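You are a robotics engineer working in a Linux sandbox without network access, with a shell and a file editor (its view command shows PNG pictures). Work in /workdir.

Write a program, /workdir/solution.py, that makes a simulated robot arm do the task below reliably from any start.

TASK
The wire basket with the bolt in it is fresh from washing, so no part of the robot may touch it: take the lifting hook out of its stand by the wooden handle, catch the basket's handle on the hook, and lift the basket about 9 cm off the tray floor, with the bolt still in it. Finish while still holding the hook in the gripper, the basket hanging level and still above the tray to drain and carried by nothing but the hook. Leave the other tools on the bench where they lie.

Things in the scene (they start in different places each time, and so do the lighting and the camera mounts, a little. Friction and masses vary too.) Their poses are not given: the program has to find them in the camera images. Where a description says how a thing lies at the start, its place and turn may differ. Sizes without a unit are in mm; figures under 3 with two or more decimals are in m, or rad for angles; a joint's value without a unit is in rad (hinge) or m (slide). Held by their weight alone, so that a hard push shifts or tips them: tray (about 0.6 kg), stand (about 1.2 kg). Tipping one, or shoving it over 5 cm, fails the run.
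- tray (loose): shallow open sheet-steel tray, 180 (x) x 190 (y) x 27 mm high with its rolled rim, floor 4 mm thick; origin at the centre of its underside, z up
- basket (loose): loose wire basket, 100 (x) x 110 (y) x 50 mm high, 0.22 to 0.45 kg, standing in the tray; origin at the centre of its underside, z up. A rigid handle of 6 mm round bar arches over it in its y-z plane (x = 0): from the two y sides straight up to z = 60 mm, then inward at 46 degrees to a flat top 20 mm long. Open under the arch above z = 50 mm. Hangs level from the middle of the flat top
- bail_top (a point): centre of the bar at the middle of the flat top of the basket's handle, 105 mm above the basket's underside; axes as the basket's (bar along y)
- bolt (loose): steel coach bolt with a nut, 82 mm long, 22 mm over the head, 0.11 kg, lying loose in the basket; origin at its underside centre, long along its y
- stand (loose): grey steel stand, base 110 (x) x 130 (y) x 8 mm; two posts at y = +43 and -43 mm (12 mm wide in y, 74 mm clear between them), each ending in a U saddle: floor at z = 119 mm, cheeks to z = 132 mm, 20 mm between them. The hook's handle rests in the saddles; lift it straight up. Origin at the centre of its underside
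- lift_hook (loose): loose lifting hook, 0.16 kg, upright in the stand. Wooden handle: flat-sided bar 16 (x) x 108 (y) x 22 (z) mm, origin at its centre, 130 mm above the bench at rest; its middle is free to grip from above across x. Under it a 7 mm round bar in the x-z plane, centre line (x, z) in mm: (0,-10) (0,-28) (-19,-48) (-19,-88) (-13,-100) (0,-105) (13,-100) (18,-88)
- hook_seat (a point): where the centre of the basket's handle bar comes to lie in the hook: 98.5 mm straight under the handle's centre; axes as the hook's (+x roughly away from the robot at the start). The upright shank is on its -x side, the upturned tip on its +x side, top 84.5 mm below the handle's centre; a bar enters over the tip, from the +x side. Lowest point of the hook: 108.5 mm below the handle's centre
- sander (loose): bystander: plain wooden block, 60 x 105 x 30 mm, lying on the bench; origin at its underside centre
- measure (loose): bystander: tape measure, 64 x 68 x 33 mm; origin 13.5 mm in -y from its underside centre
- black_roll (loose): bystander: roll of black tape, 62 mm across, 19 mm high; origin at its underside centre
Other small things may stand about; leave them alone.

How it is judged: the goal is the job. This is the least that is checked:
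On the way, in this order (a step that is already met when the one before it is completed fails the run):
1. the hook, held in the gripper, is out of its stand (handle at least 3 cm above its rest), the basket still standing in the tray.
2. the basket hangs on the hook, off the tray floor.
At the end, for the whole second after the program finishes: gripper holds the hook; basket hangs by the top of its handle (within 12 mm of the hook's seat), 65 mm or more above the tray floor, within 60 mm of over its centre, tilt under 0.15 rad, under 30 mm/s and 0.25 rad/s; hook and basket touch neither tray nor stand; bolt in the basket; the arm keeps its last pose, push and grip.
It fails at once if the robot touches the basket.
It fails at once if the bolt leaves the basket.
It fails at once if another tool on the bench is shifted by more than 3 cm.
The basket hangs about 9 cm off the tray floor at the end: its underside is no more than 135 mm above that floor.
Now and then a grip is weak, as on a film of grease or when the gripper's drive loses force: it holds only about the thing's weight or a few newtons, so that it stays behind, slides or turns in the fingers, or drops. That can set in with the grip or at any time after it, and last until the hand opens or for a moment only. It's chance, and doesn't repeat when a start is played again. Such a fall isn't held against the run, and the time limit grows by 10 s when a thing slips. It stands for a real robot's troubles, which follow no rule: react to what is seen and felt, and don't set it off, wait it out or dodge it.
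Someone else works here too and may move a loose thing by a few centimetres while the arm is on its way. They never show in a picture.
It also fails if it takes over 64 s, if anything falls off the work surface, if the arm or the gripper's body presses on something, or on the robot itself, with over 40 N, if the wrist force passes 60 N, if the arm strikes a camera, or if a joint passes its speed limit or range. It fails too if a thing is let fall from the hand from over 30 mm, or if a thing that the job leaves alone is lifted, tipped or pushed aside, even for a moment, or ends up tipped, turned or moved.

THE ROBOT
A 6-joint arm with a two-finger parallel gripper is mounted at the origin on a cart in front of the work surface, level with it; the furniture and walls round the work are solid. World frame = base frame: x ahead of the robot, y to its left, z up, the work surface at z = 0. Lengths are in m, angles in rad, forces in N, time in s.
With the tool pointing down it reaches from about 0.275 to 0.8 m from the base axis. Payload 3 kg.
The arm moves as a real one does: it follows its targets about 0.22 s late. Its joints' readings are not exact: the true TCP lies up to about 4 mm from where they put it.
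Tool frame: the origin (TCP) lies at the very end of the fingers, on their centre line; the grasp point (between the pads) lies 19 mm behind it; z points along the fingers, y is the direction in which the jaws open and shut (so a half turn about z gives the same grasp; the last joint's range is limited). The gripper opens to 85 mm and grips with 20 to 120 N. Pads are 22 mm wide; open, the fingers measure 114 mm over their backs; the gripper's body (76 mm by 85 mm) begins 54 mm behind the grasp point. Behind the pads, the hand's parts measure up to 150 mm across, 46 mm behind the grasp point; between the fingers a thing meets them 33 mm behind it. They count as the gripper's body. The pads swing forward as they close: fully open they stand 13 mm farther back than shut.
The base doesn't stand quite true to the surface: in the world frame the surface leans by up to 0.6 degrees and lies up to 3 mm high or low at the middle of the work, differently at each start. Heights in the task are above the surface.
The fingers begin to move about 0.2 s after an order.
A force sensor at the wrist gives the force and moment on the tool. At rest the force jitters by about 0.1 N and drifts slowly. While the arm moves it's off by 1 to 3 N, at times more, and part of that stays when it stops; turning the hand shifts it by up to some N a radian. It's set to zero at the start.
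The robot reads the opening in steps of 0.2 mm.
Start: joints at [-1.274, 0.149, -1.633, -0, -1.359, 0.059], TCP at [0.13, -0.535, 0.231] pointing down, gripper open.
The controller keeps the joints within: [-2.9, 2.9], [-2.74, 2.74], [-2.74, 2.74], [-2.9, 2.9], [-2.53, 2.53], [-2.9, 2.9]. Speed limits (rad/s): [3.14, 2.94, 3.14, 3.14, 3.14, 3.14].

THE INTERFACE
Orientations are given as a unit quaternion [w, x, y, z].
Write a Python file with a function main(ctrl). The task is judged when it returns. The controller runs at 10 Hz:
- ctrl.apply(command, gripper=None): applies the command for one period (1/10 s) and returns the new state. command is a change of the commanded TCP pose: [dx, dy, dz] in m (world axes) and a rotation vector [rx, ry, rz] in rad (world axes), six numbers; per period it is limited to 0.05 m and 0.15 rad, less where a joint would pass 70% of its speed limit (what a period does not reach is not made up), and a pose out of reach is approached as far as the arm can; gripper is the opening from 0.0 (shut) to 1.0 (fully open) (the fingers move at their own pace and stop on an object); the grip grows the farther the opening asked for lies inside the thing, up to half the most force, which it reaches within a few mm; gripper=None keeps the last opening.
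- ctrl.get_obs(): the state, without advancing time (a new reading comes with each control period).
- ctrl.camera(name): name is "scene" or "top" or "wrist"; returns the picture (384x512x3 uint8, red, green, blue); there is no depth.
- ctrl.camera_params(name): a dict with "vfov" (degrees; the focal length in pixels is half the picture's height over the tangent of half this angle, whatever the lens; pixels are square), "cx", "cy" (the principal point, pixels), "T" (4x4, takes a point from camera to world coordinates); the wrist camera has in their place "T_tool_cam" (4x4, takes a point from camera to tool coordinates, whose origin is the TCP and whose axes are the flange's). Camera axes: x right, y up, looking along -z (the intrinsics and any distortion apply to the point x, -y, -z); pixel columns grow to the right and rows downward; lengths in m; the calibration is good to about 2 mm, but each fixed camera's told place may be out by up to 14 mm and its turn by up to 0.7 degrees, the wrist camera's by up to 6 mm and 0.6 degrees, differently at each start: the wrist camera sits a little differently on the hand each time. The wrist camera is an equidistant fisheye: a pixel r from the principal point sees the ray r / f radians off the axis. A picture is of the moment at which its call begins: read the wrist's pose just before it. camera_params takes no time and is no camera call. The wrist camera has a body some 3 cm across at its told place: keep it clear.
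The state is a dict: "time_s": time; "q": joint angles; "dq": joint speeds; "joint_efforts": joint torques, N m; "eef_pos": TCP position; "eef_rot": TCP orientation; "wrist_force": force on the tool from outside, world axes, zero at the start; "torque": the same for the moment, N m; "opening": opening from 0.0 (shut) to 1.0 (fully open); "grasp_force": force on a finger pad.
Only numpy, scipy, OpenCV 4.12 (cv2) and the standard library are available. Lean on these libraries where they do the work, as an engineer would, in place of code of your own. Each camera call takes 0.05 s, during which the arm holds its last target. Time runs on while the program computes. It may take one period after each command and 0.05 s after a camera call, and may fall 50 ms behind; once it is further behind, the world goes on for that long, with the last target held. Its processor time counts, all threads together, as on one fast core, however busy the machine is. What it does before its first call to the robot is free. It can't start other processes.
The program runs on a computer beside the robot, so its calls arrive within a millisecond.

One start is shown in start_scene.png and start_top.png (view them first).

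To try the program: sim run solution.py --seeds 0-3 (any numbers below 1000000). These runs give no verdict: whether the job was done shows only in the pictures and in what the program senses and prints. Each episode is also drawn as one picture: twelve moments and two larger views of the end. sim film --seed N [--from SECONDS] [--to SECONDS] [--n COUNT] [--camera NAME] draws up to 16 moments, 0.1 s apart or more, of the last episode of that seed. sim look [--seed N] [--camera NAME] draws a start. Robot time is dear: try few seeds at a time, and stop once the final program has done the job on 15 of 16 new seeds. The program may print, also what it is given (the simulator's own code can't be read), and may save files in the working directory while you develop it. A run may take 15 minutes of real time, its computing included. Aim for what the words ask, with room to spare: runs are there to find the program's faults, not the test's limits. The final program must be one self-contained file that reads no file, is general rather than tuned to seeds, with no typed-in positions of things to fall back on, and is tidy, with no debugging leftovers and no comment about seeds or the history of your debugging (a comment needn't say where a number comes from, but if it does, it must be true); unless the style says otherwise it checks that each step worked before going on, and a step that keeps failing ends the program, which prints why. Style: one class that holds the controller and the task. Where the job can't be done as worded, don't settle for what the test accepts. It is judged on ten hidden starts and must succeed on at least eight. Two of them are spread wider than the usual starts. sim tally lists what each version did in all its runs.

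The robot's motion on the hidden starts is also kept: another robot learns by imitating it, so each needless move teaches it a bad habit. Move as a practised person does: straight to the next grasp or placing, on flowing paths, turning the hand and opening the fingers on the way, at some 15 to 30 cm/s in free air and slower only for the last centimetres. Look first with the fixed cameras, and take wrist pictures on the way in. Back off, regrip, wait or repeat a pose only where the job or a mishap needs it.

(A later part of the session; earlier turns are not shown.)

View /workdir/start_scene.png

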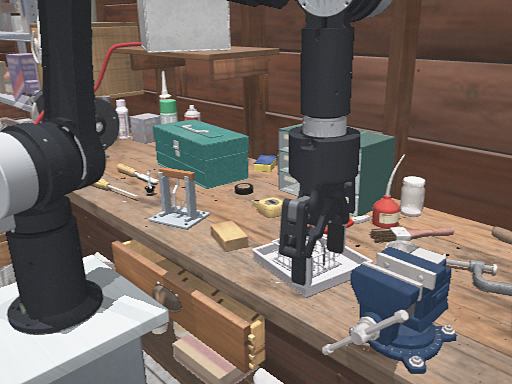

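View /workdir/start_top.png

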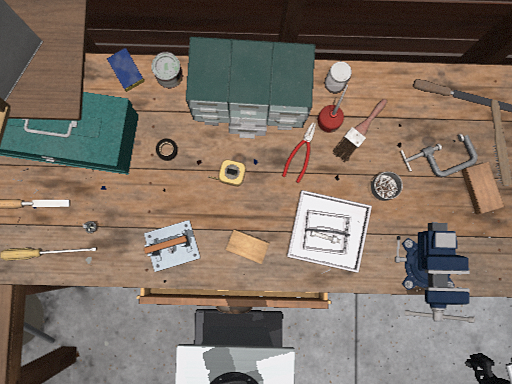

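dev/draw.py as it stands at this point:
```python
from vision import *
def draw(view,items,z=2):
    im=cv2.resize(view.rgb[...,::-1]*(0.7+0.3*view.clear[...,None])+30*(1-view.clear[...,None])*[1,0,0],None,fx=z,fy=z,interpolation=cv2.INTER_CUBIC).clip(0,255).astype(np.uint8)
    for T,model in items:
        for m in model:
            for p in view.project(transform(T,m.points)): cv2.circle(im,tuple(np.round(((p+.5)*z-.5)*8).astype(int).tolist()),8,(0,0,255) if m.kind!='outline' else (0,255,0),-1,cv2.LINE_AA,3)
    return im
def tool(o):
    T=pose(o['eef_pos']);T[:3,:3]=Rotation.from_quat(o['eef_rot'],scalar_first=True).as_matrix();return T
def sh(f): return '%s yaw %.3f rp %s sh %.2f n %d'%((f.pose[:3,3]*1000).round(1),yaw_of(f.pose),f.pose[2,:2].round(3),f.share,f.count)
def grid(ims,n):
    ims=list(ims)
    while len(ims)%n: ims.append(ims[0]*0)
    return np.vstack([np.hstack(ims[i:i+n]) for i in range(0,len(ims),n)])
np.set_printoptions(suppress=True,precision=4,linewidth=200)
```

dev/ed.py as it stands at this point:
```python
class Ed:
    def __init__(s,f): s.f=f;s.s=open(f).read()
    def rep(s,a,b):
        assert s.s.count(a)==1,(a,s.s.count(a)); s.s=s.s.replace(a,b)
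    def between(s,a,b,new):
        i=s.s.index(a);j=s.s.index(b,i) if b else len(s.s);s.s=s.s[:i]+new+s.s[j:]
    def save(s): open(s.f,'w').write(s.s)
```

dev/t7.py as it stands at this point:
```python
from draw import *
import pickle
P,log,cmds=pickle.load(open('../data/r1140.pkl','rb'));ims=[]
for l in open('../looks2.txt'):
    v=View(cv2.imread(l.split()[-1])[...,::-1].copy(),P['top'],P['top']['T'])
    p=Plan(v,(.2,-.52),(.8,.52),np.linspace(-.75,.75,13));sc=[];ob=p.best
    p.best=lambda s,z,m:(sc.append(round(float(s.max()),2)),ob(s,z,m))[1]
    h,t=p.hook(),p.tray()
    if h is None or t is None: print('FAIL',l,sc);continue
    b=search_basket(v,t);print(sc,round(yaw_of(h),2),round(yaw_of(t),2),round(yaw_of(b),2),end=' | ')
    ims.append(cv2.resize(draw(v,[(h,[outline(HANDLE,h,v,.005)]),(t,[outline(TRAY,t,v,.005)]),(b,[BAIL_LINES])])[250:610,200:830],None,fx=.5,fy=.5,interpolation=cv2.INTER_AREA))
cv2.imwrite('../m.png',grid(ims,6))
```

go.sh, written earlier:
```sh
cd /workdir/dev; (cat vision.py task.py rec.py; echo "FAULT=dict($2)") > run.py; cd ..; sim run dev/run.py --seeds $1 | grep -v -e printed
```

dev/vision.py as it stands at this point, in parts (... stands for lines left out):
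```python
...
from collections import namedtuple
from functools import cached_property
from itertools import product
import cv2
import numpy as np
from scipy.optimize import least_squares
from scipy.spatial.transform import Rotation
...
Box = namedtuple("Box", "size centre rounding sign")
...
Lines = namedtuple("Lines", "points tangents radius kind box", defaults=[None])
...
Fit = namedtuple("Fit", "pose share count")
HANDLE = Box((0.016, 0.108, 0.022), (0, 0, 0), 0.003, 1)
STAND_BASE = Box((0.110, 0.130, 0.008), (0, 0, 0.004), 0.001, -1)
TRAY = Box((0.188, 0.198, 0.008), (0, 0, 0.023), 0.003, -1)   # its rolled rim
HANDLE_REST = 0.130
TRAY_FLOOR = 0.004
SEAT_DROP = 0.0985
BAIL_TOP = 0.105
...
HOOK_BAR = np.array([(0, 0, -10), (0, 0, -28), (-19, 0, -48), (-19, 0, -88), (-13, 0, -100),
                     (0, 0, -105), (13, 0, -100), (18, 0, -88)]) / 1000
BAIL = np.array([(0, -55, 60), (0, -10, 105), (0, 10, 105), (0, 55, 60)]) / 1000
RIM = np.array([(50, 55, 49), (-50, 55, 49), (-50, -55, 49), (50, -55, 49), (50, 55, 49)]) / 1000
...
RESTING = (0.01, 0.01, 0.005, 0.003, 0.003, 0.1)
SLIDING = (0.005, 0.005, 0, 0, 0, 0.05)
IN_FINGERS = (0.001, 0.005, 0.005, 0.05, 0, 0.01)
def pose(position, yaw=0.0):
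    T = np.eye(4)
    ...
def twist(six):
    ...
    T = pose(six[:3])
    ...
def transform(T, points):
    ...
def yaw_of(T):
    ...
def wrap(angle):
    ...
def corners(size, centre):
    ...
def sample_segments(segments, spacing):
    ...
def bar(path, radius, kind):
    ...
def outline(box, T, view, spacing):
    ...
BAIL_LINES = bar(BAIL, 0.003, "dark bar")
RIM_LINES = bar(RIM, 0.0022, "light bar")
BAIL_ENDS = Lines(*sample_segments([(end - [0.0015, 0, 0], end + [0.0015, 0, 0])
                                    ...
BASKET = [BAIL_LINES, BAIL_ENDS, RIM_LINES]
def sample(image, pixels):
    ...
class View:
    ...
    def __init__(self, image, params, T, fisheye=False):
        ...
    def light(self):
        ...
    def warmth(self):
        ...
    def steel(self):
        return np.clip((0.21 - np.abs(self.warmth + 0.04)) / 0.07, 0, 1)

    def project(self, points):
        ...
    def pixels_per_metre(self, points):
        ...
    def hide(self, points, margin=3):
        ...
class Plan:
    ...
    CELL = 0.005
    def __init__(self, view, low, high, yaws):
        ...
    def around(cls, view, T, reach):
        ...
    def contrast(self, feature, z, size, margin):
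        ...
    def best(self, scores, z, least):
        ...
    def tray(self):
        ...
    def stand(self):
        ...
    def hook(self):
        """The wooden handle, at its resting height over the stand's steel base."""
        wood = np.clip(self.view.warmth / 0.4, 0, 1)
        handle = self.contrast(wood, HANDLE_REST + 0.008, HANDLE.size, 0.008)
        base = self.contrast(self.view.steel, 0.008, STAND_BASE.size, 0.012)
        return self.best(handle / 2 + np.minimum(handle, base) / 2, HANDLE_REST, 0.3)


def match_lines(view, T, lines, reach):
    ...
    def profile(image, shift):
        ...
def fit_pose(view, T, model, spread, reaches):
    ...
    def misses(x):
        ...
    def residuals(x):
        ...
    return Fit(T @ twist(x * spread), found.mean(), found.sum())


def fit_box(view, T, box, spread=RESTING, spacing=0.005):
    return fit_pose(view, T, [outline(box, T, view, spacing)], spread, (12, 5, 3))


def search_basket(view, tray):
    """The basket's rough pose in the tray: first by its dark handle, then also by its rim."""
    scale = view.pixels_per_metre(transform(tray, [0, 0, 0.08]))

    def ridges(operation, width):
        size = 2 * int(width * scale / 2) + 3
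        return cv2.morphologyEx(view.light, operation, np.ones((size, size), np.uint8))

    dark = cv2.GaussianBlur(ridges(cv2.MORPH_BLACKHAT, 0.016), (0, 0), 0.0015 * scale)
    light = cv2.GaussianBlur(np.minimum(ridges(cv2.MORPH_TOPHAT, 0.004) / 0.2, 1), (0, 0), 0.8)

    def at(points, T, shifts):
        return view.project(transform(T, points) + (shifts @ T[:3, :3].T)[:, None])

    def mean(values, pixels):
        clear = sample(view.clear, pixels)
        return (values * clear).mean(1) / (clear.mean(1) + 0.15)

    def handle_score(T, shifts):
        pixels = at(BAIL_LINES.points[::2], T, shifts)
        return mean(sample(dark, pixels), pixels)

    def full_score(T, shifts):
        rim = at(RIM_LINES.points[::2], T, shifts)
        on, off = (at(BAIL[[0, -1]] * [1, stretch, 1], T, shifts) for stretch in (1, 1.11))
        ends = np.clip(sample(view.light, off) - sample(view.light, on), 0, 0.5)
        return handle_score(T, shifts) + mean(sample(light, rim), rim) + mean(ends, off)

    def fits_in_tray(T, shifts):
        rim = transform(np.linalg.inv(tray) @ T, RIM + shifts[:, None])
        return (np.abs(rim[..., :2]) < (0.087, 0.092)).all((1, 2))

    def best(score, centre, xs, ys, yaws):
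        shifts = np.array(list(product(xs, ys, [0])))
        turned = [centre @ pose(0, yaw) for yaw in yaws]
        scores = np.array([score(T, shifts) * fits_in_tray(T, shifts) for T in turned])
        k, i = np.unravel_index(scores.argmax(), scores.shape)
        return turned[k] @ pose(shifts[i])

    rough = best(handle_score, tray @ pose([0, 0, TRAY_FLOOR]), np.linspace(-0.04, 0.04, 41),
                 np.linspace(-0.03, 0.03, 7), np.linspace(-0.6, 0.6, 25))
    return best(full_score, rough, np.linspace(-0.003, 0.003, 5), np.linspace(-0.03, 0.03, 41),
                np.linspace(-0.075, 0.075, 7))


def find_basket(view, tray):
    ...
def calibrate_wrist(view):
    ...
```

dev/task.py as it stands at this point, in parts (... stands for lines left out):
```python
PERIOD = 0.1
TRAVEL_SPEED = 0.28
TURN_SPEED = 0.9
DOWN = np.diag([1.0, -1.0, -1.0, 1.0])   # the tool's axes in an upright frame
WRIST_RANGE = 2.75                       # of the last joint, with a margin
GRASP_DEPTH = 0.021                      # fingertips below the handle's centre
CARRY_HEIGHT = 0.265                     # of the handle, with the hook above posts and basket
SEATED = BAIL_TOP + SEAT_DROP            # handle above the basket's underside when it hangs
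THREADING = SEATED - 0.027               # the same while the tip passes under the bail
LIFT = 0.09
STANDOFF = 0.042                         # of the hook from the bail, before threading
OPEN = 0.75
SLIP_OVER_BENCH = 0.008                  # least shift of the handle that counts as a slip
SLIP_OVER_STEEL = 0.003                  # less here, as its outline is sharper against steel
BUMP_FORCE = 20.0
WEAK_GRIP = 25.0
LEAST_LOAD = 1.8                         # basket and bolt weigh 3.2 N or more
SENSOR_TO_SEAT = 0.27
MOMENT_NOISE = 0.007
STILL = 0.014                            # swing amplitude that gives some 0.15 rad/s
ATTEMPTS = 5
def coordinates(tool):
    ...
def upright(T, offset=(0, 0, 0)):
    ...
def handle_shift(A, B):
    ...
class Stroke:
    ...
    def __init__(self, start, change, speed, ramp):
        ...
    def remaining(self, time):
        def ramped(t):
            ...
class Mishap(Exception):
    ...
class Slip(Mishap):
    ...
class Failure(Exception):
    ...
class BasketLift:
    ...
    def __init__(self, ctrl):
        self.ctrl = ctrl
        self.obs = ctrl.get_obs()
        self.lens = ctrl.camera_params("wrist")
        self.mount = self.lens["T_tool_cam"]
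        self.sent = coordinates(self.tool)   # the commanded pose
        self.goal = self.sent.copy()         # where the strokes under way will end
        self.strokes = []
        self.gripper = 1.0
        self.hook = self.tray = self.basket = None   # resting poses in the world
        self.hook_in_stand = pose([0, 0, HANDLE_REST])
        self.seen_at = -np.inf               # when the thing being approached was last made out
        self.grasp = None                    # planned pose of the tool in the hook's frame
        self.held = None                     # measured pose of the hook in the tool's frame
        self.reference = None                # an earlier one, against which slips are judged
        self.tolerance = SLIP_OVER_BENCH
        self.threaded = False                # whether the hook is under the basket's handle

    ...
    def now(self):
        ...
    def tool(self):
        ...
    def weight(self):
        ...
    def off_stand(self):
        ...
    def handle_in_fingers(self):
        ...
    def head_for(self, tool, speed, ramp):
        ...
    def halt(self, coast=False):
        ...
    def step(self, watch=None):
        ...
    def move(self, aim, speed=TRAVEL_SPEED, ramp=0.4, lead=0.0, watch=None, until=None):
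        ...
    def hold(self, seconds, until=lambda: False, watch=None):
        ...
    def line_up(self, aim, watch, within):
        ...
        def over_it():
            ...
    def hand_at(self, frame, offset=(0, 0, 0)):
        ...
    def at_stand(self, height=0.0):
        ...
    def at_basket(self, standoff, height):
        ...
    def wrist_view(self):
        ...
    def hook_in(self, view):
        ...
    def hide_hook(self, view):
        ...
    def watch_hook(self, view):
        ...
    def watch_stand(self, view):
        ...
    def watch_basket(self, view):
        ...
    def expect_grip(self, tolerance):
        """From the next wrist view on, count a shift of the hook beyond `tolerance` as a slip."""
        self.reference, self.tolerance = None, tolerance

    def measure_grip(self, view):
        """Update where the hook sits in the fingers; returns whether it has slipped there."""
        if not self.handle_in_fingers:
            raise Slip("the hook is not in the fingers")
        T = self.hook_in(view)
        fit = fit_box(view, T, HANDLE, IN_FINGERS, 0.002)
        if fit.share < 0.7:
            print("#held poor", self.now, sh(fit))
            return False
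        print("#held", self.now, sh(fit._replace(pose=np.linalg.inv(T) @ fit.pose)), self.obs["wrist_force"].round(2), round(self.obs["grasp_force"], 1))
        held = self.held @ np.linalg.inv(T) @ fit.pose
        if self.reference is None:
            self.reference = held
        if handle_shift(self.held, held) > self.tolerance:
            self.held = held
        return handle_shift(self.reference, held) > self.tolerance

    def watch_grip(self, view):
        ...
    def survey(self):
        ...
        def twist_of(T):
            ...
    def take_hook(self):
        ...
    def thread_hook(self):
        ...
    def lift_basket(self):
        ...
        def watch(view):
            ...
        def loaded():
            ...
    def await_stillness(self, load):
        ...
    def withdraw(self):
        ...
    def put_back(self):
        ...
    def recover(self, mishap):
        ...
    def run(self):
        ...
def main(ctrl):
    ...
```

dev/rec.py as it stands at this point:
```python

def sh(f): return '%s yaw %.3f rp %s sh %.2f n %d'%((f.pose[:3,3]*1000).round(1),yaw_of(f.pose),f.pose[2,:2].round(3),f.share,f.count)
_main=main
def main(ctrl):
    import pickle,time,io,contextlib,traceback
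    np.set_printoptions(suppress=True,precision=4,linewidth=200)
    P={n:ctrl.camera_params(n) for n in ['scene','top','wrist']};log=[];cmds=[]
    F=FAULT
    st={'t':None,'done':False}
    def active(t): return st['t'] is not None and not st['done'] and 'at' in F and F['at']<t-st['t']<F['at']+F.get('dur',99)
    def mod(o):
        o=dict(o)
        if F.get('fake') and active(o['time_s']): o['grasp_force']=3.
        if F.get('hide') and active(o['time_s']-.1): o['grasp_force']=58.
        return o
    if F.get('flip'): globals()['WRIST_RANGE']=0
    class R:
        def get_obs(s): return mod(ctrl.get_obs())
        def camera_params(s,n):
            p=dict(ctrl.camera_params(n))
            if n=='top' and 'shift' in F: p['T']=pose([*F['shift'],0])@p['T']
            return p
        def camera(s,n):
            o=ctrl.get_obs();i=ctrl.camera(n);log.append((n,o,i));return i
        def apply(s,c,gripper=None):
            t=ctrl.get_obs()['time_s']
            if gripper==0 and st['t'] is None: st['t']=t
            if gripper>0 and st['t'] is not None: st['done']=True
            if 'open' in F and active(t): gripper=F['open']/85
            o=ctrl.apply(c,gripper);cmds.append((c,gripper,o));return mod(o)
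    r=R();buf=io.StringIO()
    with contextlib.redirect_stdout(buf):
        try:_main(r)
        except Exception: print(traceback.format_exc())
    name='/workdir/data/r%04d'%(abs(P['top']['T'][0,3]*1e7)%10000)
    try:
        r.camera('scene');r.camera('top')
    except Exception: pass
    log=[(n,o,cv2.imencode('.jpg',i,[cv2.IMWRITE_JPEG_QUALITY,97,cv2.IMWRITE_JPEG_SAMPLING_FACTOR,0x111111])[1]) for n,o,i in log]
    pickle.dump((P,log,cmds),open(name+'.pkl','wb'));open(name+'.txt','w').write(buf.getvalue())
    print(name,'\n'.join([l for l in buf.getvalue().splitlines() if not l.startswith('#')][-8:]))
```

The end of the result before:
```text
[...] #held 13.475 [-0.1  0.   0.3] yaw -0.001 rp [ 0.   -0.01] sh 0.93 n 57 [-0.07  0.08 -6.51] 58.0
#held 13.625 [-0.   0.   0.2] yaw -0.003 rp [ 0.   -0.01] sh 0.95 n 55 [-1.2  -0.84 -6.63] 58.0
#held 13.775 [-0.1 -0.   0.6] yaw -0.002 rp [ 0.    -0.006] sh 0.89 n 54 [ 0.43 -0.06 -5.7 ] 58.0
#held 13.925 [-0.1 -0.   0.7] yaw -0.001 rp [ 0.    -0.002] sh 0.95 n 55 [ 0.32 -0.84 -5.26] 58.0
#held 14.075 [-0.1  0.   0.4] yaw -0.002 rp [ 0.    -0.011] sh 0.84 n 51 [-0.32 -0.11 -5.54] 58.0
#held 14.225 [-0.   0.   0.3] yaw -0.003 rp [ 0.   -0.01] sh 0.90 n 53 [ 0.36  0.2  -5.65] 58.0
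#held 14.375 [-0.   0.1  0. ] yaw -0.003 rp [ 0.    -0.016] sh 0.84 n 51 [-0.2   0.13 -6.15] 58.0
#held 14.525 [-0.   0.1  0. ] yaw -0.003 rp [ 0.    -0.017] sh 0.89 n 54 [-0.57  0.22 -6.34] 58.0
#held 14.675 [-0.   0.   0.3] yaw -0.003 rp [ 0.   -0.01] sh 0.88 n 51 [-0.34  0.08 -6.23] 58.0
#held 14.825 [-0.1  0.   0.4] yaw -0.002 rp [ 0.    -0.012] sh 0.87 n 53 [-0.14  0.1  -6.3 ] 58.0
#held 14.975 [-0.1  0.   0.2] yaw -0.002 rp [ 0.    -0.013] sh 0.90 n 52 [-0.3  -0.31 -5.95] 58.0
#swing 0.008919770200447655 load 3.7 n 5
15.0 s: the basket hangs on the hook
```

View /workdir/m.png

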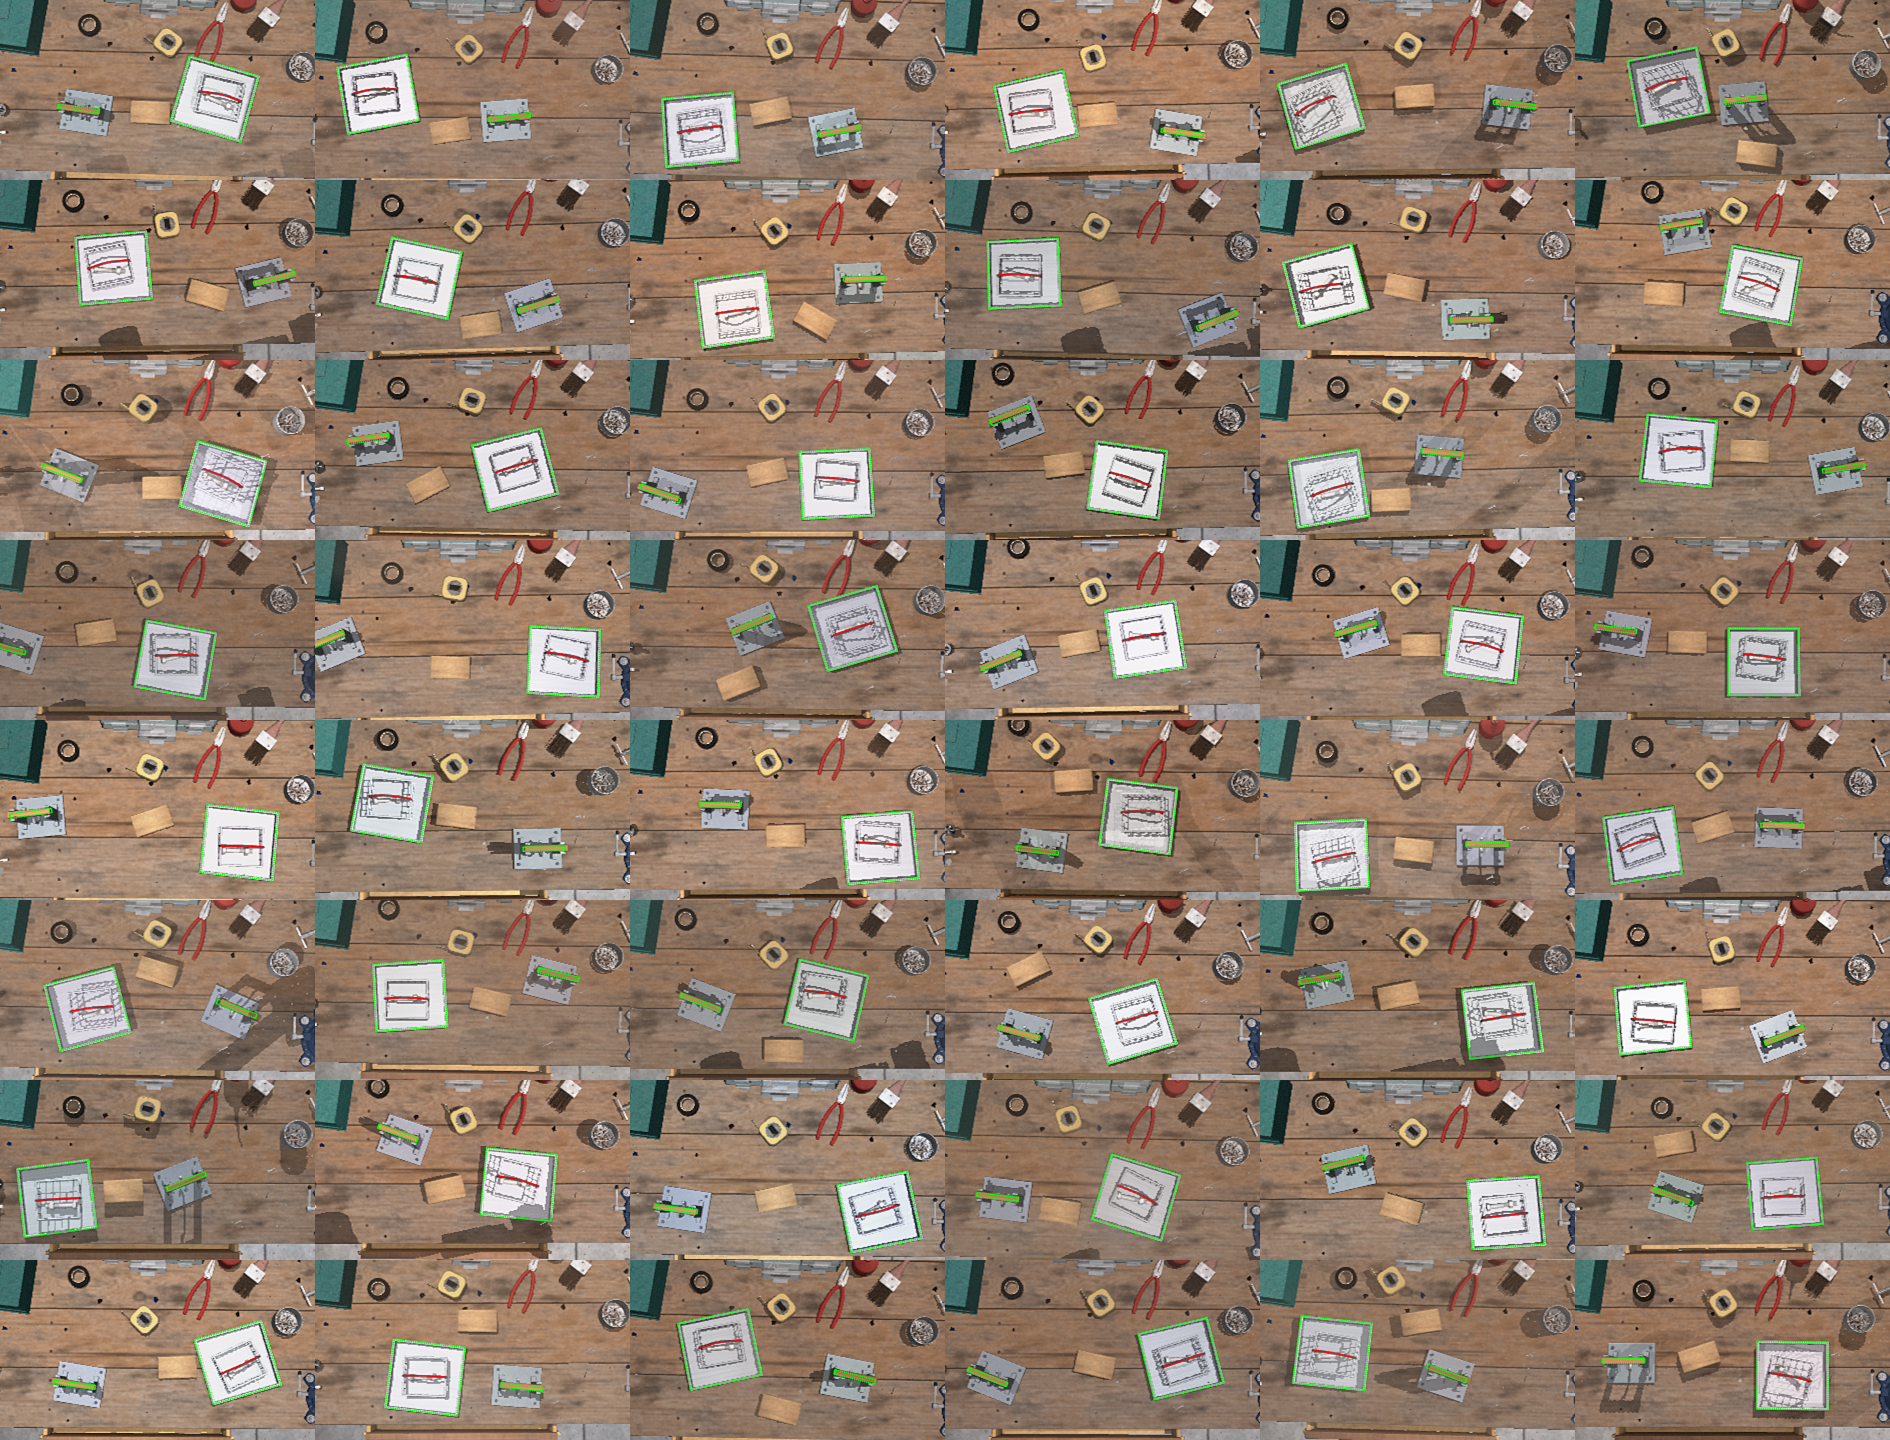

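```bash
cd /workdir/dev; cat > t8.py <<'E'
from draw import *
import pickle,glob
P,log,cmds=pickle.load(open('../data/r1140.pkl','rb'));rows=[]
def ref(v):
    w=v.warmth[::4,::4];l=v.light[::4,::4];return np.percentile(w[l>np.median(l)-.3],70)
for l in open('../looks2.txt'):
    v=View(cv2.imread(l.split()[-1])[...,::-1].copy(),P['top'],P['top']['T'])
    p=Plan(v,(.2,-.52),(.8,.52),np.linspace(-.75,.75,13));h,t=p.hook(),p.tray()
    f=lambda T,s:np.percentile(sample(v.warmth,v.project(transform(T,RIM_LINES.points*[s,s,.2]))[None]),[15,50,85])
    rows.append(np.r_[ref(v),f(t,1.5),f(h@pose([0,0,-.13]),.9)[1],f(t,2.2)])
r=np.array(rows);print(r[r[:,0].argsort()][[0,1,2,3,10,20,30,40,44,45,46,47]].round(2))
for f in sorted(glob.glob('../data/r*.pkl')):
    try: P,log,cmds=pickle.load(open(f,'rb'))
    except Exception: continue
    a=[ref(View(i if i.ndim==3 else cv2.imdecode(i,1),P[n],np.eye(4))) for n,o,i in log[1:-2:4]];print(f,np.round([a[0],min(a[1:]),max(a[1:])],2))
P,log,cmds=pickle.load(open('../data/r2519.pkl','rb'));print([round(o['grasp_force'],1) for _,_,o in cmds[-40::4]])
E
python3 t8.py
```

```text
[[ 0.16 -0.03 -0.02 -0.02 -0.08  0.1   0.13  0.19]
 [ 0.17 -0.04 -0.04 -0.03 -0.06  0.13  0.15  0.22]
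 [ 0.18 -0.02 -0.01 -0.01 -0.05  0.12  0.16  0.21]
 [ 0.18 -0.01 -0.01 -0.01 -0.06  0.12  0.17  0.21]
 [ 0.19 -0.02 -0.02 -0.01 -0.04  0.14  0.17  0.24]
 [ 0.2  -0.   -0.   -0.   -0.03  0.15  0.17  0.22]
 [ 0.2  -0.    0.    0.    0.01  0.13  0.17  0.21]
 [ 0.21  0.01  0.01  0.01 -0.03  0.16  0.18  0.24]
 [ 0.22 -0.   -0.   -0.   -0.02  0.17  0.2   0.25]
 [ 0.22  0.01  0.01  0.01 -0.    0.17  0.22  0.25]
 [ 0.23  0.01  0.01  0.01 -0.    0.18  0.23  0.27]
 [ 0.23  0.01  0.02  0.03 -0.    0.17  0.2   0.28]]
../data/r0681.pkl [0.19 0.2  0.23]
../data/r1140.pkl [0.19 0.21 0.25]
../data/r1262.pkl [0.23 0.26 0.29]
../data/r2519.pkl [0.2  0.21 0.26]
../data/r3064.pkl [0.22 0.23 0.28]
../data/r4347.pkl [0.2  0.24 0.26]
../data/r4405.pkl [0.2  0.2  0.25]
../data/r4524.pkl [0.2  0.22 0.26]
../data/r4602.pkl [0.2  0.21 0.25]
../data/r5744.pkl [0.2  0.22 0.24]
../data/r7304.pkl [0.2  0.22 0.25]
../data/r7328.pkl [0.22 0.25 0.27]
../data/r7391.pkl [0.21 0.22 0.24]
../data/r8507.pkl [0.2  0.21 0.26]
../data/r9367.pkl [0.19 0.22 0.26]
[58.7, 58.7, 12.8, 12.8, 12.8, 12.8, 12.2, 12.2, 12.2, 12.2]
```

```bash
cd /workdir/dev; python3 - <<'E'
from ed import Ed
e=Ed('vision.py')
e.rep('''        return np.clip((0.21 - np.abs(self.warmth + 0.04)) / 0.07, 0, 1)
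''','''        """1 on grey, 0 on blue or green paint and on wood, whose warmth depends on the light."""
        bench = np.clip(np.percentile(self.warmth[::4, ::4], 70), 0.12, 0.35)
        not_wood = (0.55 - self.warmth / float(bench)) / 0.3
        return np.clip(np.minimum(not_wood, (self.warmth + 0.25) / 0.07), 0, 1)
''')
e.rep("HANDLE_REST, 0.3)","HANDLE_REST, 0.28)")
e.save()
E
python3 t7.py | tr '|' '\n' | sort -t, -k2 | sed -n '1,5p;$p'; python3 t7.py | tr '|' '\n' | sort | sed -n '1,4p'; sh go.sh 17 "open=16.2,at=5.5,hide=1" ; f=$(ls -t ../data/*.txt|head -1); grep -v -e '#   w' -e '#stand' $f | cut -c1-125 | sed -n '42,110p'; python3 -c "
import pickle;P,l,c=pickle.load(open('${f%txt}pkl','rb'));print([round(o['grasp_force'],1) for _,_,o in c[::4]])"
```

```text
 
 [0.56, 0.76, 0.53] 0.12 0.09 0.14 
 [0.57, 0.77, 0.54] -0.12 -0.31 -0.46 
[0.55, 0.78, 0.52] -0.12 -0.3 -0.25 
 [0.58, 0.78, 0.52] -0.25 0.2 0.17 
 [0.56, 0.92, 0.57] -0.38 -0.25 -0.17 
 
 [0.45, 0.85, 0.52] -0.25 0.05 -0.02 
 [0.49, 0.81, 0.51] 0.25 0.08 0.2 
 [0.5, 0.87, 0.52] -0.12 -0.01 -0.14 
seed 17: ran (18.65 s, 0.25 s of it while the program computed)
  peaks (forces smoothed over 0.04 s; joint_speed as a share of its limit): {'wrist_N': 13.63, 'joint_speed': 0.32}
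    /workdir/data/r4338 9.7 s: the hook has shifted in the fingers
    17.1 s: giving up: the hook is not in its stand
seed 17 drawn, picture: /workdir/pics/film_26_17.png
1 run
#held 8.7833 [-0.1  0.1 -0.7] yaw 0.003 rp [-0.    -0.003] sh 1.00 n 45 [-0.78  0.66 -1.67] 58.7
#held 8.9333 [-0.   0.2 -1.2] yaw 0.001 rp [-0.    -0.012] sh 1.00 n 47 [-0.35 -0.29 -1.03] 58.7
#held 9.0833 [ 0.   0.1 -1.1] yaw 0.000 rp [-0.   -0.01] sh 1.00 n 46 [ 0.5  -0.54 -1.55] 58.7
#held 9.2333 [-0.   0.2 -1.1] yaw 0.001 rp [-0.    -0.012] sh 1.00 n 46 [ 0.29  0.54 -1.53] 58.7
#held 9.3833 [-0.   0.2 -1.3] yaw 0.001 rp [-0.    -0.013] sh 1.00 n 47 [ 0.28 -0.18 -1.39] 58.0
#held 9.5333 [-0.   0.2 -1.2] yaw 0.001 rp [-0.    -0.012] sh 1.00 n 46 [ 0.06 -0.3  -0.14] 58.0
#held 9.6833 [ 0.1  0.3 -6.3] yaw -0.002 rp [ 0.    -0.003] sh 1.00 n 48 [-0.43  0.02  0.18] 58.0
9.7 s: the hook has shifted in the fingers
#held poor 9.8333 [479.2 192.2 187.4] yaw -0.251 rp [-0.004 -0.008] sh 0.00 n 0
#held poor 9.9833 [480.2 195.1 193.7] yaw -0.252 rp [-0.001 -0.004] sh 0.04 n 2
#held poor 10.1333 [481.1 196.3 193.4] yaw -0.254 rp [ 0.002 -0.01 ] sh 0.17 n 8
#held poor 10.2833 [482.2 197.1 189.1] yaw -0.253 rp [ 0.008 -0.003] sh 0.15 n 7
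#held poor 10.4333 [478.2 189.3 183.9] yaw -0.250 rp [ 0.004 -0.007] sh 0.10 n 5
#held poor 10.5833 [471.9 191.8 179.4] yaw -0.255 rp [-0.004 -0.019] sh 0.06 n 4
#held poor 10.7333 [458.1 194.4 178.4] yaw -0.253 rp [-0.002 -0.007] sh 0.06 n 3
#held poor 10.8833 [446.8 199.1 180.6] yaw -0.250 rp [ 0.001 -0.004] sh 0.00 n 0
#held poor 11.0333 [442.  202.4 183.1] yaw -0.249 rp [0.004 0.002] sh 0.00 n 0
#held poor 11.1833 [436.1 201.1 190.6] yaw -0.247 rp [-0.004 -0.005] sh 0.00 n 0
#held poor 11.3333 [436.9 201.7 213.8] yaw -0.249 rp [-0.003 -0.004] sh 0.00 n 0
#held poor 11.4833 [437. 202. 239.] yaw -0.248 rp [-0.001 -0.003] sh 0.02 n 1
#held poor 11.6333 [437.9 201.5 256.3] yaw -0.248 rp [ 0.    -0.002] sh 0.02 n 1
#held poor 11.7833 [438.  192.5 265.5] yaw -0.229 rp [0.004 0.001] sh 0.04 n 2
#held poor 11.9333 [437.6 166.9 267.9] yaw -0.206 rp [0.005 0.004] sh 0.00 n 0
#held poor 12.0833 [435.3 130.7 267.8] yaw -0.170 rp [0.005 0.004] sh 0.02 n 1
#held poor 12.2333 [432.   90.5 267.4] yaw -0.130 rp [0.005 0.006] sh 0.00 n 0
#held poor 12.3833 [429.8  49.1 267.2] yaw -0.091 rp [0.006 0.006] sh 0.00 n 0
#held poor 12.5333 [427.3   7.5 268.5] yaw -0.047 rp [ 0.005 -0.002] sh 0.00 n 0
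#held poor 12.6833 [423.3 -34.4 267.1] yaw -0.006 rp [0.003 0.056] sh 0.26 n 12
#held poor 12.8333 [418.  -75.2 266.4] yaw 0.031 rp [0.002 0.004] sh 0.00 n 0
#held poor 12.9833 [ 409.9 -109.3  265.4] yaw 0.061 rp [0.001 0.002] sh 0.02 n 1
#held poor 13.1333 [ 408.9 -128.7  265.2] yaw 0.079 rp [0.001 0.003] sh 0.00 n 0
#held poor 13.2833 [ 409.4 -136.9  264. ] yaw 0.084 rp [0.003 0.002] sh 0.00 n 0
#held poor 13.4333 [ 410.6 -139.9  261.4] yaw 0.086 rp [0.003 0.002] sh 0.00 n 0
#held poor 13.5833 [ 413.6 -142.2  253.7] yaw 0.086 rp [ 0.009 -0.002] sh 0.00 n 0
#held poor 13.7333 [ 411.9 -142.4  230.6] yaw 0.086 rp [ 0.003 -0.001] sh 0.00 n 0
#held poor 13.8833 [ 411.5 -142.4  204.9] yaw 0.087 rp [ 0.002 -0.001] sh 0.00 n 0
#held poor 14.0333 [ 411.5 -142.4  179.4] yaw 0.088 rp [ 0.001 -0.001] sh 0.00 n 0
#held poor 14.1833 [ 409.6 -142.5  156.9] yaw 0.090 rp [ 0.    -0.005] sh 0.05 n 3
#held poor 14.3333 [ 409.6 -142.6  151.6] yaw 0.091 rp [-0.     0.004] sh 0.07 n 4
#held poor 14.4833 [ 409.7 -142.8  146.9] yaw 0.090 rp [0.001 0.002] sh 0.06 n 3
#held poor 14.6333 [ 410.1 -142.7  140.6] yaw 0.088 rp [ 0.001 -0.005] sh 0.04 n 2
#held poor 14.7833 [ 410.9 -142.6  137.2] yaw 0.085 rp [ 0.    -0.001] sh 0.00 n 0
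#held poor 14.9333 [ 410.8 -142.5  132.9] yaw 0.085 rp [-0.    -0.001] sh 0.00 n 0
#held poor 15.0833 [ 410.8 -142.5  130. ] yaw 0.084 rp [-0.    -0.001] sh 0.00 n 0
#placed 15.0833 [-0.1872 -0.7437  3.0813] [0.3018 0.1122 0.04  ]
#hook 16.6333 [ 449.1 -134.9  131.5] yaw 0.013 rp [0. 0.] sh 0.37 n 14 0.29
#hook 16.7833 [ 449.2 -131.7  131.2] yaw 0.010 rp [0. 0.] sh 0.41 n 15 0.31
#hook 16.9333 [ 449.1 -130.5  131.4] yaw 0.008 rp [-0.  0.] sh 0.41 n 15 0.31
#hook 17.0833 [ 449.2 -130.1  131.5] yaw 0.006 rp [0. 0.] sh 0.35 n 13 0.31
17.1 s: giving up: the hook is not in its stand
[0.0, 0.0, 0.0, 0.0, 0.0, 0.0, 0.0, 0.0, 0.0, 59.8, 58.6, 58.6, 58.7, 58.7, 58.7, 58.7, 58.7, 0.0, 0.0, 0.0, 0.0, 0.0, 0.0, 0.0, 0.0, 0.0, 0.0, 0.0, 0.0, 0.0, 0.0]
```

```bash
cd /workdir/dev; python3 - <<'E'
from ed import Ed
e=Ed('task.py')
e.between("        if not self.handle_in_fingers:",'        print("#held", ','''        if not self.handle_in_fingers or self.blind_views >= 4:
            raise Slip("the hook is not in the fingers")
        T = self.hook_in(view)
        fit = find_held_handle(view, T)
        self.blind_views = self.blind_views + 1 if fit.share < 0.4 else 0
        if fit.share < 0.7:
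            print("#held poor", self.now, sh(fit))
            return False
''')
e.rep("self.reference, self.tolerance = None, tolerance","self.reference, self.tolerance, self.blind_views = None, tolerance, 0")
e.rep("        self.tolerance = SLIP_OVER_BENCH\n","        self.tolerance = SLIP_OVER_BENCH\n        self.blind_views = 0                 # wrist views in a row without the held handle\n")
e.save()
e=Ed('vision.py')
e.rep("def search_basket(",'''def find_held_handle(view, T):
    """Fit the handle near pose T or, failing that, where it may have slid or tipped to."""
    expected = fit_box(view, T, HANDLE, IN_FINGERS, 0.002)
    if expected.share < 0.6:
        for drop, tip in ((0.015, 0), (0.005, 0.4), (0.005, -0.4)):
            fit = fit_box(view, T @ twist([0, 0, -drop, tip, 0, 0]), HANDLE, IN_FINGERS, 0.002)
            if fit.share > 0.85:
                return fit
    return expected


def search_basket(''')
e.save()
E
sh go.sh 17 "open=15.93,at=5.0,hide=1" ; f=$(ls -t ../data/*.txt|head -1); grep -v -e '#   w' -e '#stand' $f | cut -c1-125 | sed -n '46,110p'; python3 -c "
import pickle;P,l,c=pickle.load(open('${f%txt}pkl','rb'));print([round(o['grasp_force'],1) for _,_,o in c[::4]])"
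```

```text
seed 17: ran (11.62 s, 0.17 s of it while the program computed)
  peaks (forces smoothed over 0.04 s; joint_speed as a share of its limit): {'wrist_N': 13.66, 'joint_speed': 0.32}
    /workdir/data/r4338 10.0 s: the hook is not in the fingers
    10.1 s: giving up: the hook has fallen outside its stand
seed 17 drawn, picture: /workdir/pics/film_27_17.png
1 run
#held poor 9.3667 [478.  192.4 181.6] yaw -0.248 rp [ 0.    -0.003] sh 0.02 n 1
#held poor 9.5167 [478.8 192.1 183.4] yaw -0.249 rp [-0.001 -0.002] sh 0.00 n 0
#held poor 9.6667 [478.7 192.2 186.8] yaw -0.249 rp [-0.004 -0.005] sh 0.02 n 1
#held poor 9.8167 [478.5 191.7 192.8] yaw -0.251 rp [-0.004 -0.013] sh 0.14 n 7
10.0 s: the hook is not in the fingers
10.1 s: giving up: the hook has fallen outside its stand
[0.0, 0.0, 0.0, 0.0, 0.0, 0.0, 0.0, 0.0, 0.0, 59.8, 58.6, 58.6, 58.7, 58.7, 58.7, 58.7, 58.7, 0.0, 0.0]
```

```bash
cd /workdir/dev; python3 - <<'E'
from ed import Ed
e=Ed('rec.py')
e.rep("            o=ctrl.apply(","""            if 'force' in F and active(t):
                st['w']=st.get('w',14.6)+.011*min(ctrl.get_obs()['grasp_force']-F['force'],20);gripper=st['w']/85
            o=ctrl.apply(""")
e.save()
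E
sh go.sh 17 "force=1.8,at=2.5,hide=1" ; f=$(ls -t ../data/*.txt|head -1); grep -v -e '#   w' -e '#stand' $f | cut -c1-125 | sed -n '48,110p'; python3 -c "
import pickle;P,l,c=pickle.load(open('${f%txt}pkl','rb'));print([round(o['grasp_force'],1) for _,_,o in c[::4]])"
```

```text
seed 17: ran (10.57 s, 0.17 s of it while the program computed)
  peaks (forces smoothed over 0.04 s; joint_speed as a share of its limit): {'wrist_N': 14.0, 'joint_speed': 0.32}
    /workdir/data/r4338 8.9 s: the hook is not in the fingers
    9.1 s: giving up: the hook has fallen outside its stand
seed 17 drawn, picture: /workdir/pics/film_28_17.png
1 run
[0.0, 0.0, 0.0, 0.0, 0.0, 0.0, 0.0, 0.0, 0.0, 59.8, 58.6, 58.6, 58.7, 13.5, 0.0, 0.0, 0.0]
```

```bash
cd /workdir/dev; python3 -c "
import pickle;P,l,c=pickle.load(open('../data/r4338.pkl','rb'));print([(round(g*85,2),round(o['grasp_force'],1)) for _,g,o in c if 0<g<.5])"
sed -i "s/st.get('w',14.6)+.011/st.get('w',15.2)+.0035/" rec.py
sh go.sh 17 "force=2.2,at=1.5,hide=1" ; f=$(ls -t ../data/*.txt|head -1); grep -v -e '#   w' -e '#stand' $f | cut -c1-125 | sed -n '48,100p'; python3 -c "
import pickle;P,l,c=pickle.load(open('${f%txt}pkl','rb'));print([round(o['grasp_force'],1) for _,_,o in c[::4]])"
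```

```text
[(14.82, 58.7), (15.04, 58.7), (15.26, 52.6), (15.48, 39.7), (15.7, 26.7), (15.92, 13.5), (16.05, 0.4), (16.03, 0.0), (16.01, 0.0), (15.99, 0.0), (15.97, 0.0), (15.95, 0.0), (15.93, 0.0), (15.91, 0.0), (15.89, 0.0), (15.87, 0.0), (15.85, 0.0), (15.83, 0.0), (15.81, 0.0), (15.79, 0.0)]
seed 17: ran (29.7 s, 0.35 s of it while the program computed)
  peaks (forces smoothed over 0.04 s; joint_speed as a share of its limit): {'wrist_N': 13.85, 'joint_speed': 0.32}
    /workdir/data/r4338 11.5 s: the hook has shifted in the fingers
    28.1 s: the basket hangs on the hook
seed 17 drawn, picture: /workdir/pics/film_29_17.png
1 run
#held 9.6667 [ 0.   0.2 -0.9] yaw -0.001 rp [ 0.    -0.012] sh 1.00 n 46 [-0.41 -0.72 -1.76] 58.0
#held 9.8167 [ 0.   0.1 -1. ] yaw -0.000 rp [ 0.    -0.012] sh 1.00 n 47 [ 0.06 -0.38 -1.58] 58.0
#held 9.9667 [ 0.   0.1 -1. ] yaw -0.001 rp [ 0.    -0.011] sh 1.00 n 47 [ 0.08 -0.05 -1.28] 58.0
#held 10.1167 [ 0.   0.1 -1.1] yaw -0.001 rp [ 0.    -0.012] sh 1.00 n 47 [-0.12  0.19 -1.48] 58.0
#held 10.2667 [ 0.   0.1 -1.1] yaw -0.001 rp [ 0.    -0.012] sh 1.00 n 47 [ 0.15  0.3  -1.42] 58.0
#held 10.4167 [ 0.   0.1 -1.2] yaw -0.000 rp [ 0.    -0.014] sh 1.00 n 47 [-0.09 -0.04 -1.29] 58.0
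#held 10.5667 [ 0.   0.2 -1.1] yaw -0.001 rp [ 0.    -0.013] sh 1.00 n 47 [ 0.35 -0.18 -1.42] 58.0
#held 10.7167 [ 0.1  0.2 -1.2] yaw -0.001 rp [ 0.    -0.012] sh 1.00 n 47 [ 0.08  0.   -1.8 ] 58.0
#held 10.8667 [ 0.   0.1 -1.2] yaw -0.001 rp [ 0.    -0.013] sh 1.00 n 47 [-0.03 -0.29 -2.01] 58.0
#held 11.0167 [ 0.   0.1 -1.3] yaw -0.000 rp [ 0.    -0.015] sh 1.00 n 47 [ 0.46 -0.04 -3.72] 58.0
#loaded 11.0167 0.002947248213541309
#held 11.1667 [ 0.   0.1 -1.5] yaw -0.002 rp [ 0.    -0.008] sh 1.00 n 47 [ 0.31  0.13 -3.53] 58.0
#held 11.3167 [ 0.1  0.1 -2.6] yaw -0.003 rp [ 0.    -0.006] sh 1.00 n 47 [ 0.03 -0.14 -3.28] 58.0
#held 11.4667 [ 0.1  0.1 -4. ] yaw -0.002 rp [ 0.    -0.009] sh 1.00 n 47 [-0.05 -0.11 -3.2 ] 58.0
11.5 s: the hook has shifted in the fingers
#held 11.6167 [ 0.  -0.  -0.5] yaw -0.001 rp [ 0.    -0.003] sh 1.00 n 48 [-0.11 -0.   -3.16] 58.0
#held 11.7667 [ 0.  -0.  -1.2] yaw -0.001 rp [-0.     0.002] sh 1.00 n 48 [ 0.04 -0.02 -3.14] 58.0
#held 11.9167 [ 0.  -0.  -1.3] yaw -0.001 rp [-0.     0.001] sh 1.00 n 49 [ 1.1   0.51 -1.28] 58.0
#held 12.0667 [ 0.   0.  -1.4] yaw -0.001 rp [-0.     0.002] sh 1.00 n 48 [ 0.7  -1.05 -1.02] 58.0
#held 12.2167 [ 0.  -0.  -1.5] yaw -0.001 rp [-0.     0.001] sh 1.00 n 49 [-0.02 -0.28 -1.74] 58.0
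#held 12.3667 [ 0.  -0.  -1.4] yaw -0.001 rp [-0.     0.001] sh 1.00 n 48 [ 0.25  0.03 -1.74] 58.0
#held 12.5167 [ 0.  -0.  -1.3] yaw -0.002 rp [-0.  0.] sh 1.00 n 49 [ 0.08  0.22 -0.83] 58.0
#held 12.6667 [-0.  -0.  -1.3] yaw -0.001 rp [ 0. -0.] sh 1.00 n 48 [ 0.57 -0.61 -1.42] 58.0
#held 12.8167 [ 0.  -0.  -1.4] yaw -0.001 rp [ 0.    -0.002] sh 1.00 n 49 [ 0.52  0.34 -0.9 ] 58.0
#held 12.9667 [-0.1 -0.1 -0.7] yaw 0.002 rp [0.    0.006] sh 1.00 n 49 [-0.59  0.63 -1.63] 58.0
#held 13.1167 [ 0.  -0.  -1.3] yaw -0.001 rp [-0.  0.] sh 1.00 n 49 [ 0.04 -0.01 -1.58] 58.0
#held 13.2667 [ 0.  -0.1 -0.9] yaw -0.001 rp [-0.     0.008] sh 1.00 n 48 [-0.44 -0.22 -2.51] 58.0
#held 13.4167 [ 0.  -0.  -0.9] yaw -0.002 rp [-0.     0.003] sh 1.00 n 49 [-0.73  0.08 -2.24] 58.0
#held 13.5667 [ 0.  -0.1 -0.9] yaw -0.001 rp [-0.     0.009] sh 1.00 n 49 [-0.72 -0.74 -0.28] 58.0
#held 13.7167 [ 0.  -0.1 -0.9] yaw -0.001 rp [-0.     0.009] sh 1.00 n 49 [ 0.24  0.51 -0.65] 58.0
#held 13.8667 [ 0.  -0.1 -0.9] yaw -0.001 rp [-0.     0.011] sh 1.00 n 49 [-0.56  0.81 -1.62] 58.0
#held 14.0167 [ 0. -0. -1.] yaw -0.002 rp [-0.     0.001] sh 1.00 n 49 [ 0.11  0.97 -1.07] 58.0
#held 14.1667 [-0.1 -0.  -0.8] yaw 0.001 rp [-0.    -0.003] sh 1.00 n 50 [-0.17  0.89 -1.99] 58.0
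#held 14.3167 [ 0.1 -0.  -1.1] yaw -0.002 rp [-0.     0.002] sh 1.00 n 49 [-0.6   0.97 -1.9 ] 58.0
#held 14.4667 [ 0.  -0.1 -1.2] yaw -0.001 rp [-0.     0.006] sh 1.00 n 49 [ 1.02  0.72 -1.76] 58.0
#held 14.6167 [ 0.1 -0.1 -1.6] yaw -0.002 rp [-0.     0.012] sh 1.00 n 50 [ 0.69  1.41 -1.98] 58.0
#held 14.7667 [ 0.1 -0.  -1.8] yaw -0.002 rp [-0.     0.005] sh 0.98 n 48 [-1.17 -0.76 -2.43] 58.0
#held 14.9167 [ 0.1 -0.1 -1.4] yaw -0.002 rp [-0.     0.006] sh 1.00 n 49 [-1.05  0.04 -2.01] 58.0
#held 15.0667 [ 0.1 -0.  -1.3] yaw -0.002 rp [-0.     0.001] sh 1.00 n 49 [ 1.1  -1.57  0.  ] 58.0
#held 15.2167 [ 0.  -0.1 -0.9] yaw -0.002 rp [-0.     0.003] sh 1.00 n 49 [-0.39 -0.41 -2.17] 58.0
#held 15.3667 [ 0.1 -0.1 -0.7] yaw -0.002 rp [-0.     0.004] sh 1.00 n 49 [ 0.08 -0.22 -1.36] 58.0
#held 15.5167 [-0.  -0.1 -0.8] yaw -0.001 rp [-0.     0.003] sh 1.00 n 48 [-0.46  0.35 -1.56] 58.0
#held 15.6667 [ 0.  -0.  -0.9] yaw -0.001 rp [-0.     0.002] sh 1.00 n 48 [ 0.36  0.57 -0.66] 58.0
#held 15.8167 [ 0.  -0.1 -1. ] yaw -0.001 rp [ 0.    -0.005] sh 1.00 n 49 [ 0.46 -0.19 -1.4 ] 58.0
#held 15.9667 [ 0.  -0.1 -1.2] yaw -0.002 rp [ 0.    -0.005] sh 1.00 n 49 [ 1.46  0.51 -2.5 ] 58.0
#held 16.1167 [ 0.  -0.1 -1.3] yaw -0.001 rp [ 0.    -0.005] sh 1.00 n 49 [-0.06  0.31 -2.07] 58.0
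#held 16.2667 [ 0.  -0.1 -1.3] yaw -0.002 rp [ 0.    -0.005] sh 1.00 n 49 [-0.21  0.29 -3.  ] 58.0
#held 16.4167 [ 0.  -0.1 -1.4] yaw -0.001 rp [ 0.    -0.007] sh 1.00 n 49 [ 0.18  0.14 -1.28] 58.0
#held 16.5667 [ 0.  -0.1 -1.1] yaw -0.001 rp [ 0.    -0.001] sh 0.98 n 48 [-0.1   0.65 -1.56] 58.0
#held 16.7167 [ 0.  -0.1 -1. ] yaw -0.001 rp [-0.  0.] sh 1.00 n 48 [ 0.06  0.29 -1.14] 58.0
#held 16.8667 [ 0.  -0.1 -0.8] yaw -0.001 rp [ 0.    -0.001] sh 1.00 n 49 [ 0.17  0.31 -1.56] 58.0
#held 17.0167 [ 0.  -0.1 -0.3] yaw -0.001 rp [ 0.    -0.004] sh 1.00 n 48 [-0.19 -0.18 -1.21] 58.0
#held 17.1667 [ 0.  -0.1 -0.3] yaw -0.001 rp [ 0.    -0.004] sh 1.00 n 48 [-0.03  0.27 -0.86] 58.0
[0.0, 0.0, 0.0, 0.0, 0.0, 0.0, 0.0, 0.0, 0.0, 59.8, 58.6, 26.4, 10.6, 4.3, 2.7, 2.3, 2.2, 2.2, 2.2, 2.2, 1.7, 1.8, 1.8, 1.8, 1.8, 1.9, 2.0, 2.1, 2.1, 2.1, 3.3, 0.0, 0.0, 0.0, 0.0, 59.8, 58.6, 58.6, 58.7, 58.7, 58.7, 58.7, 58.7, 58.7, 58.7, 58.4, 58.4, 58.5, 58.5, 58.5]
```

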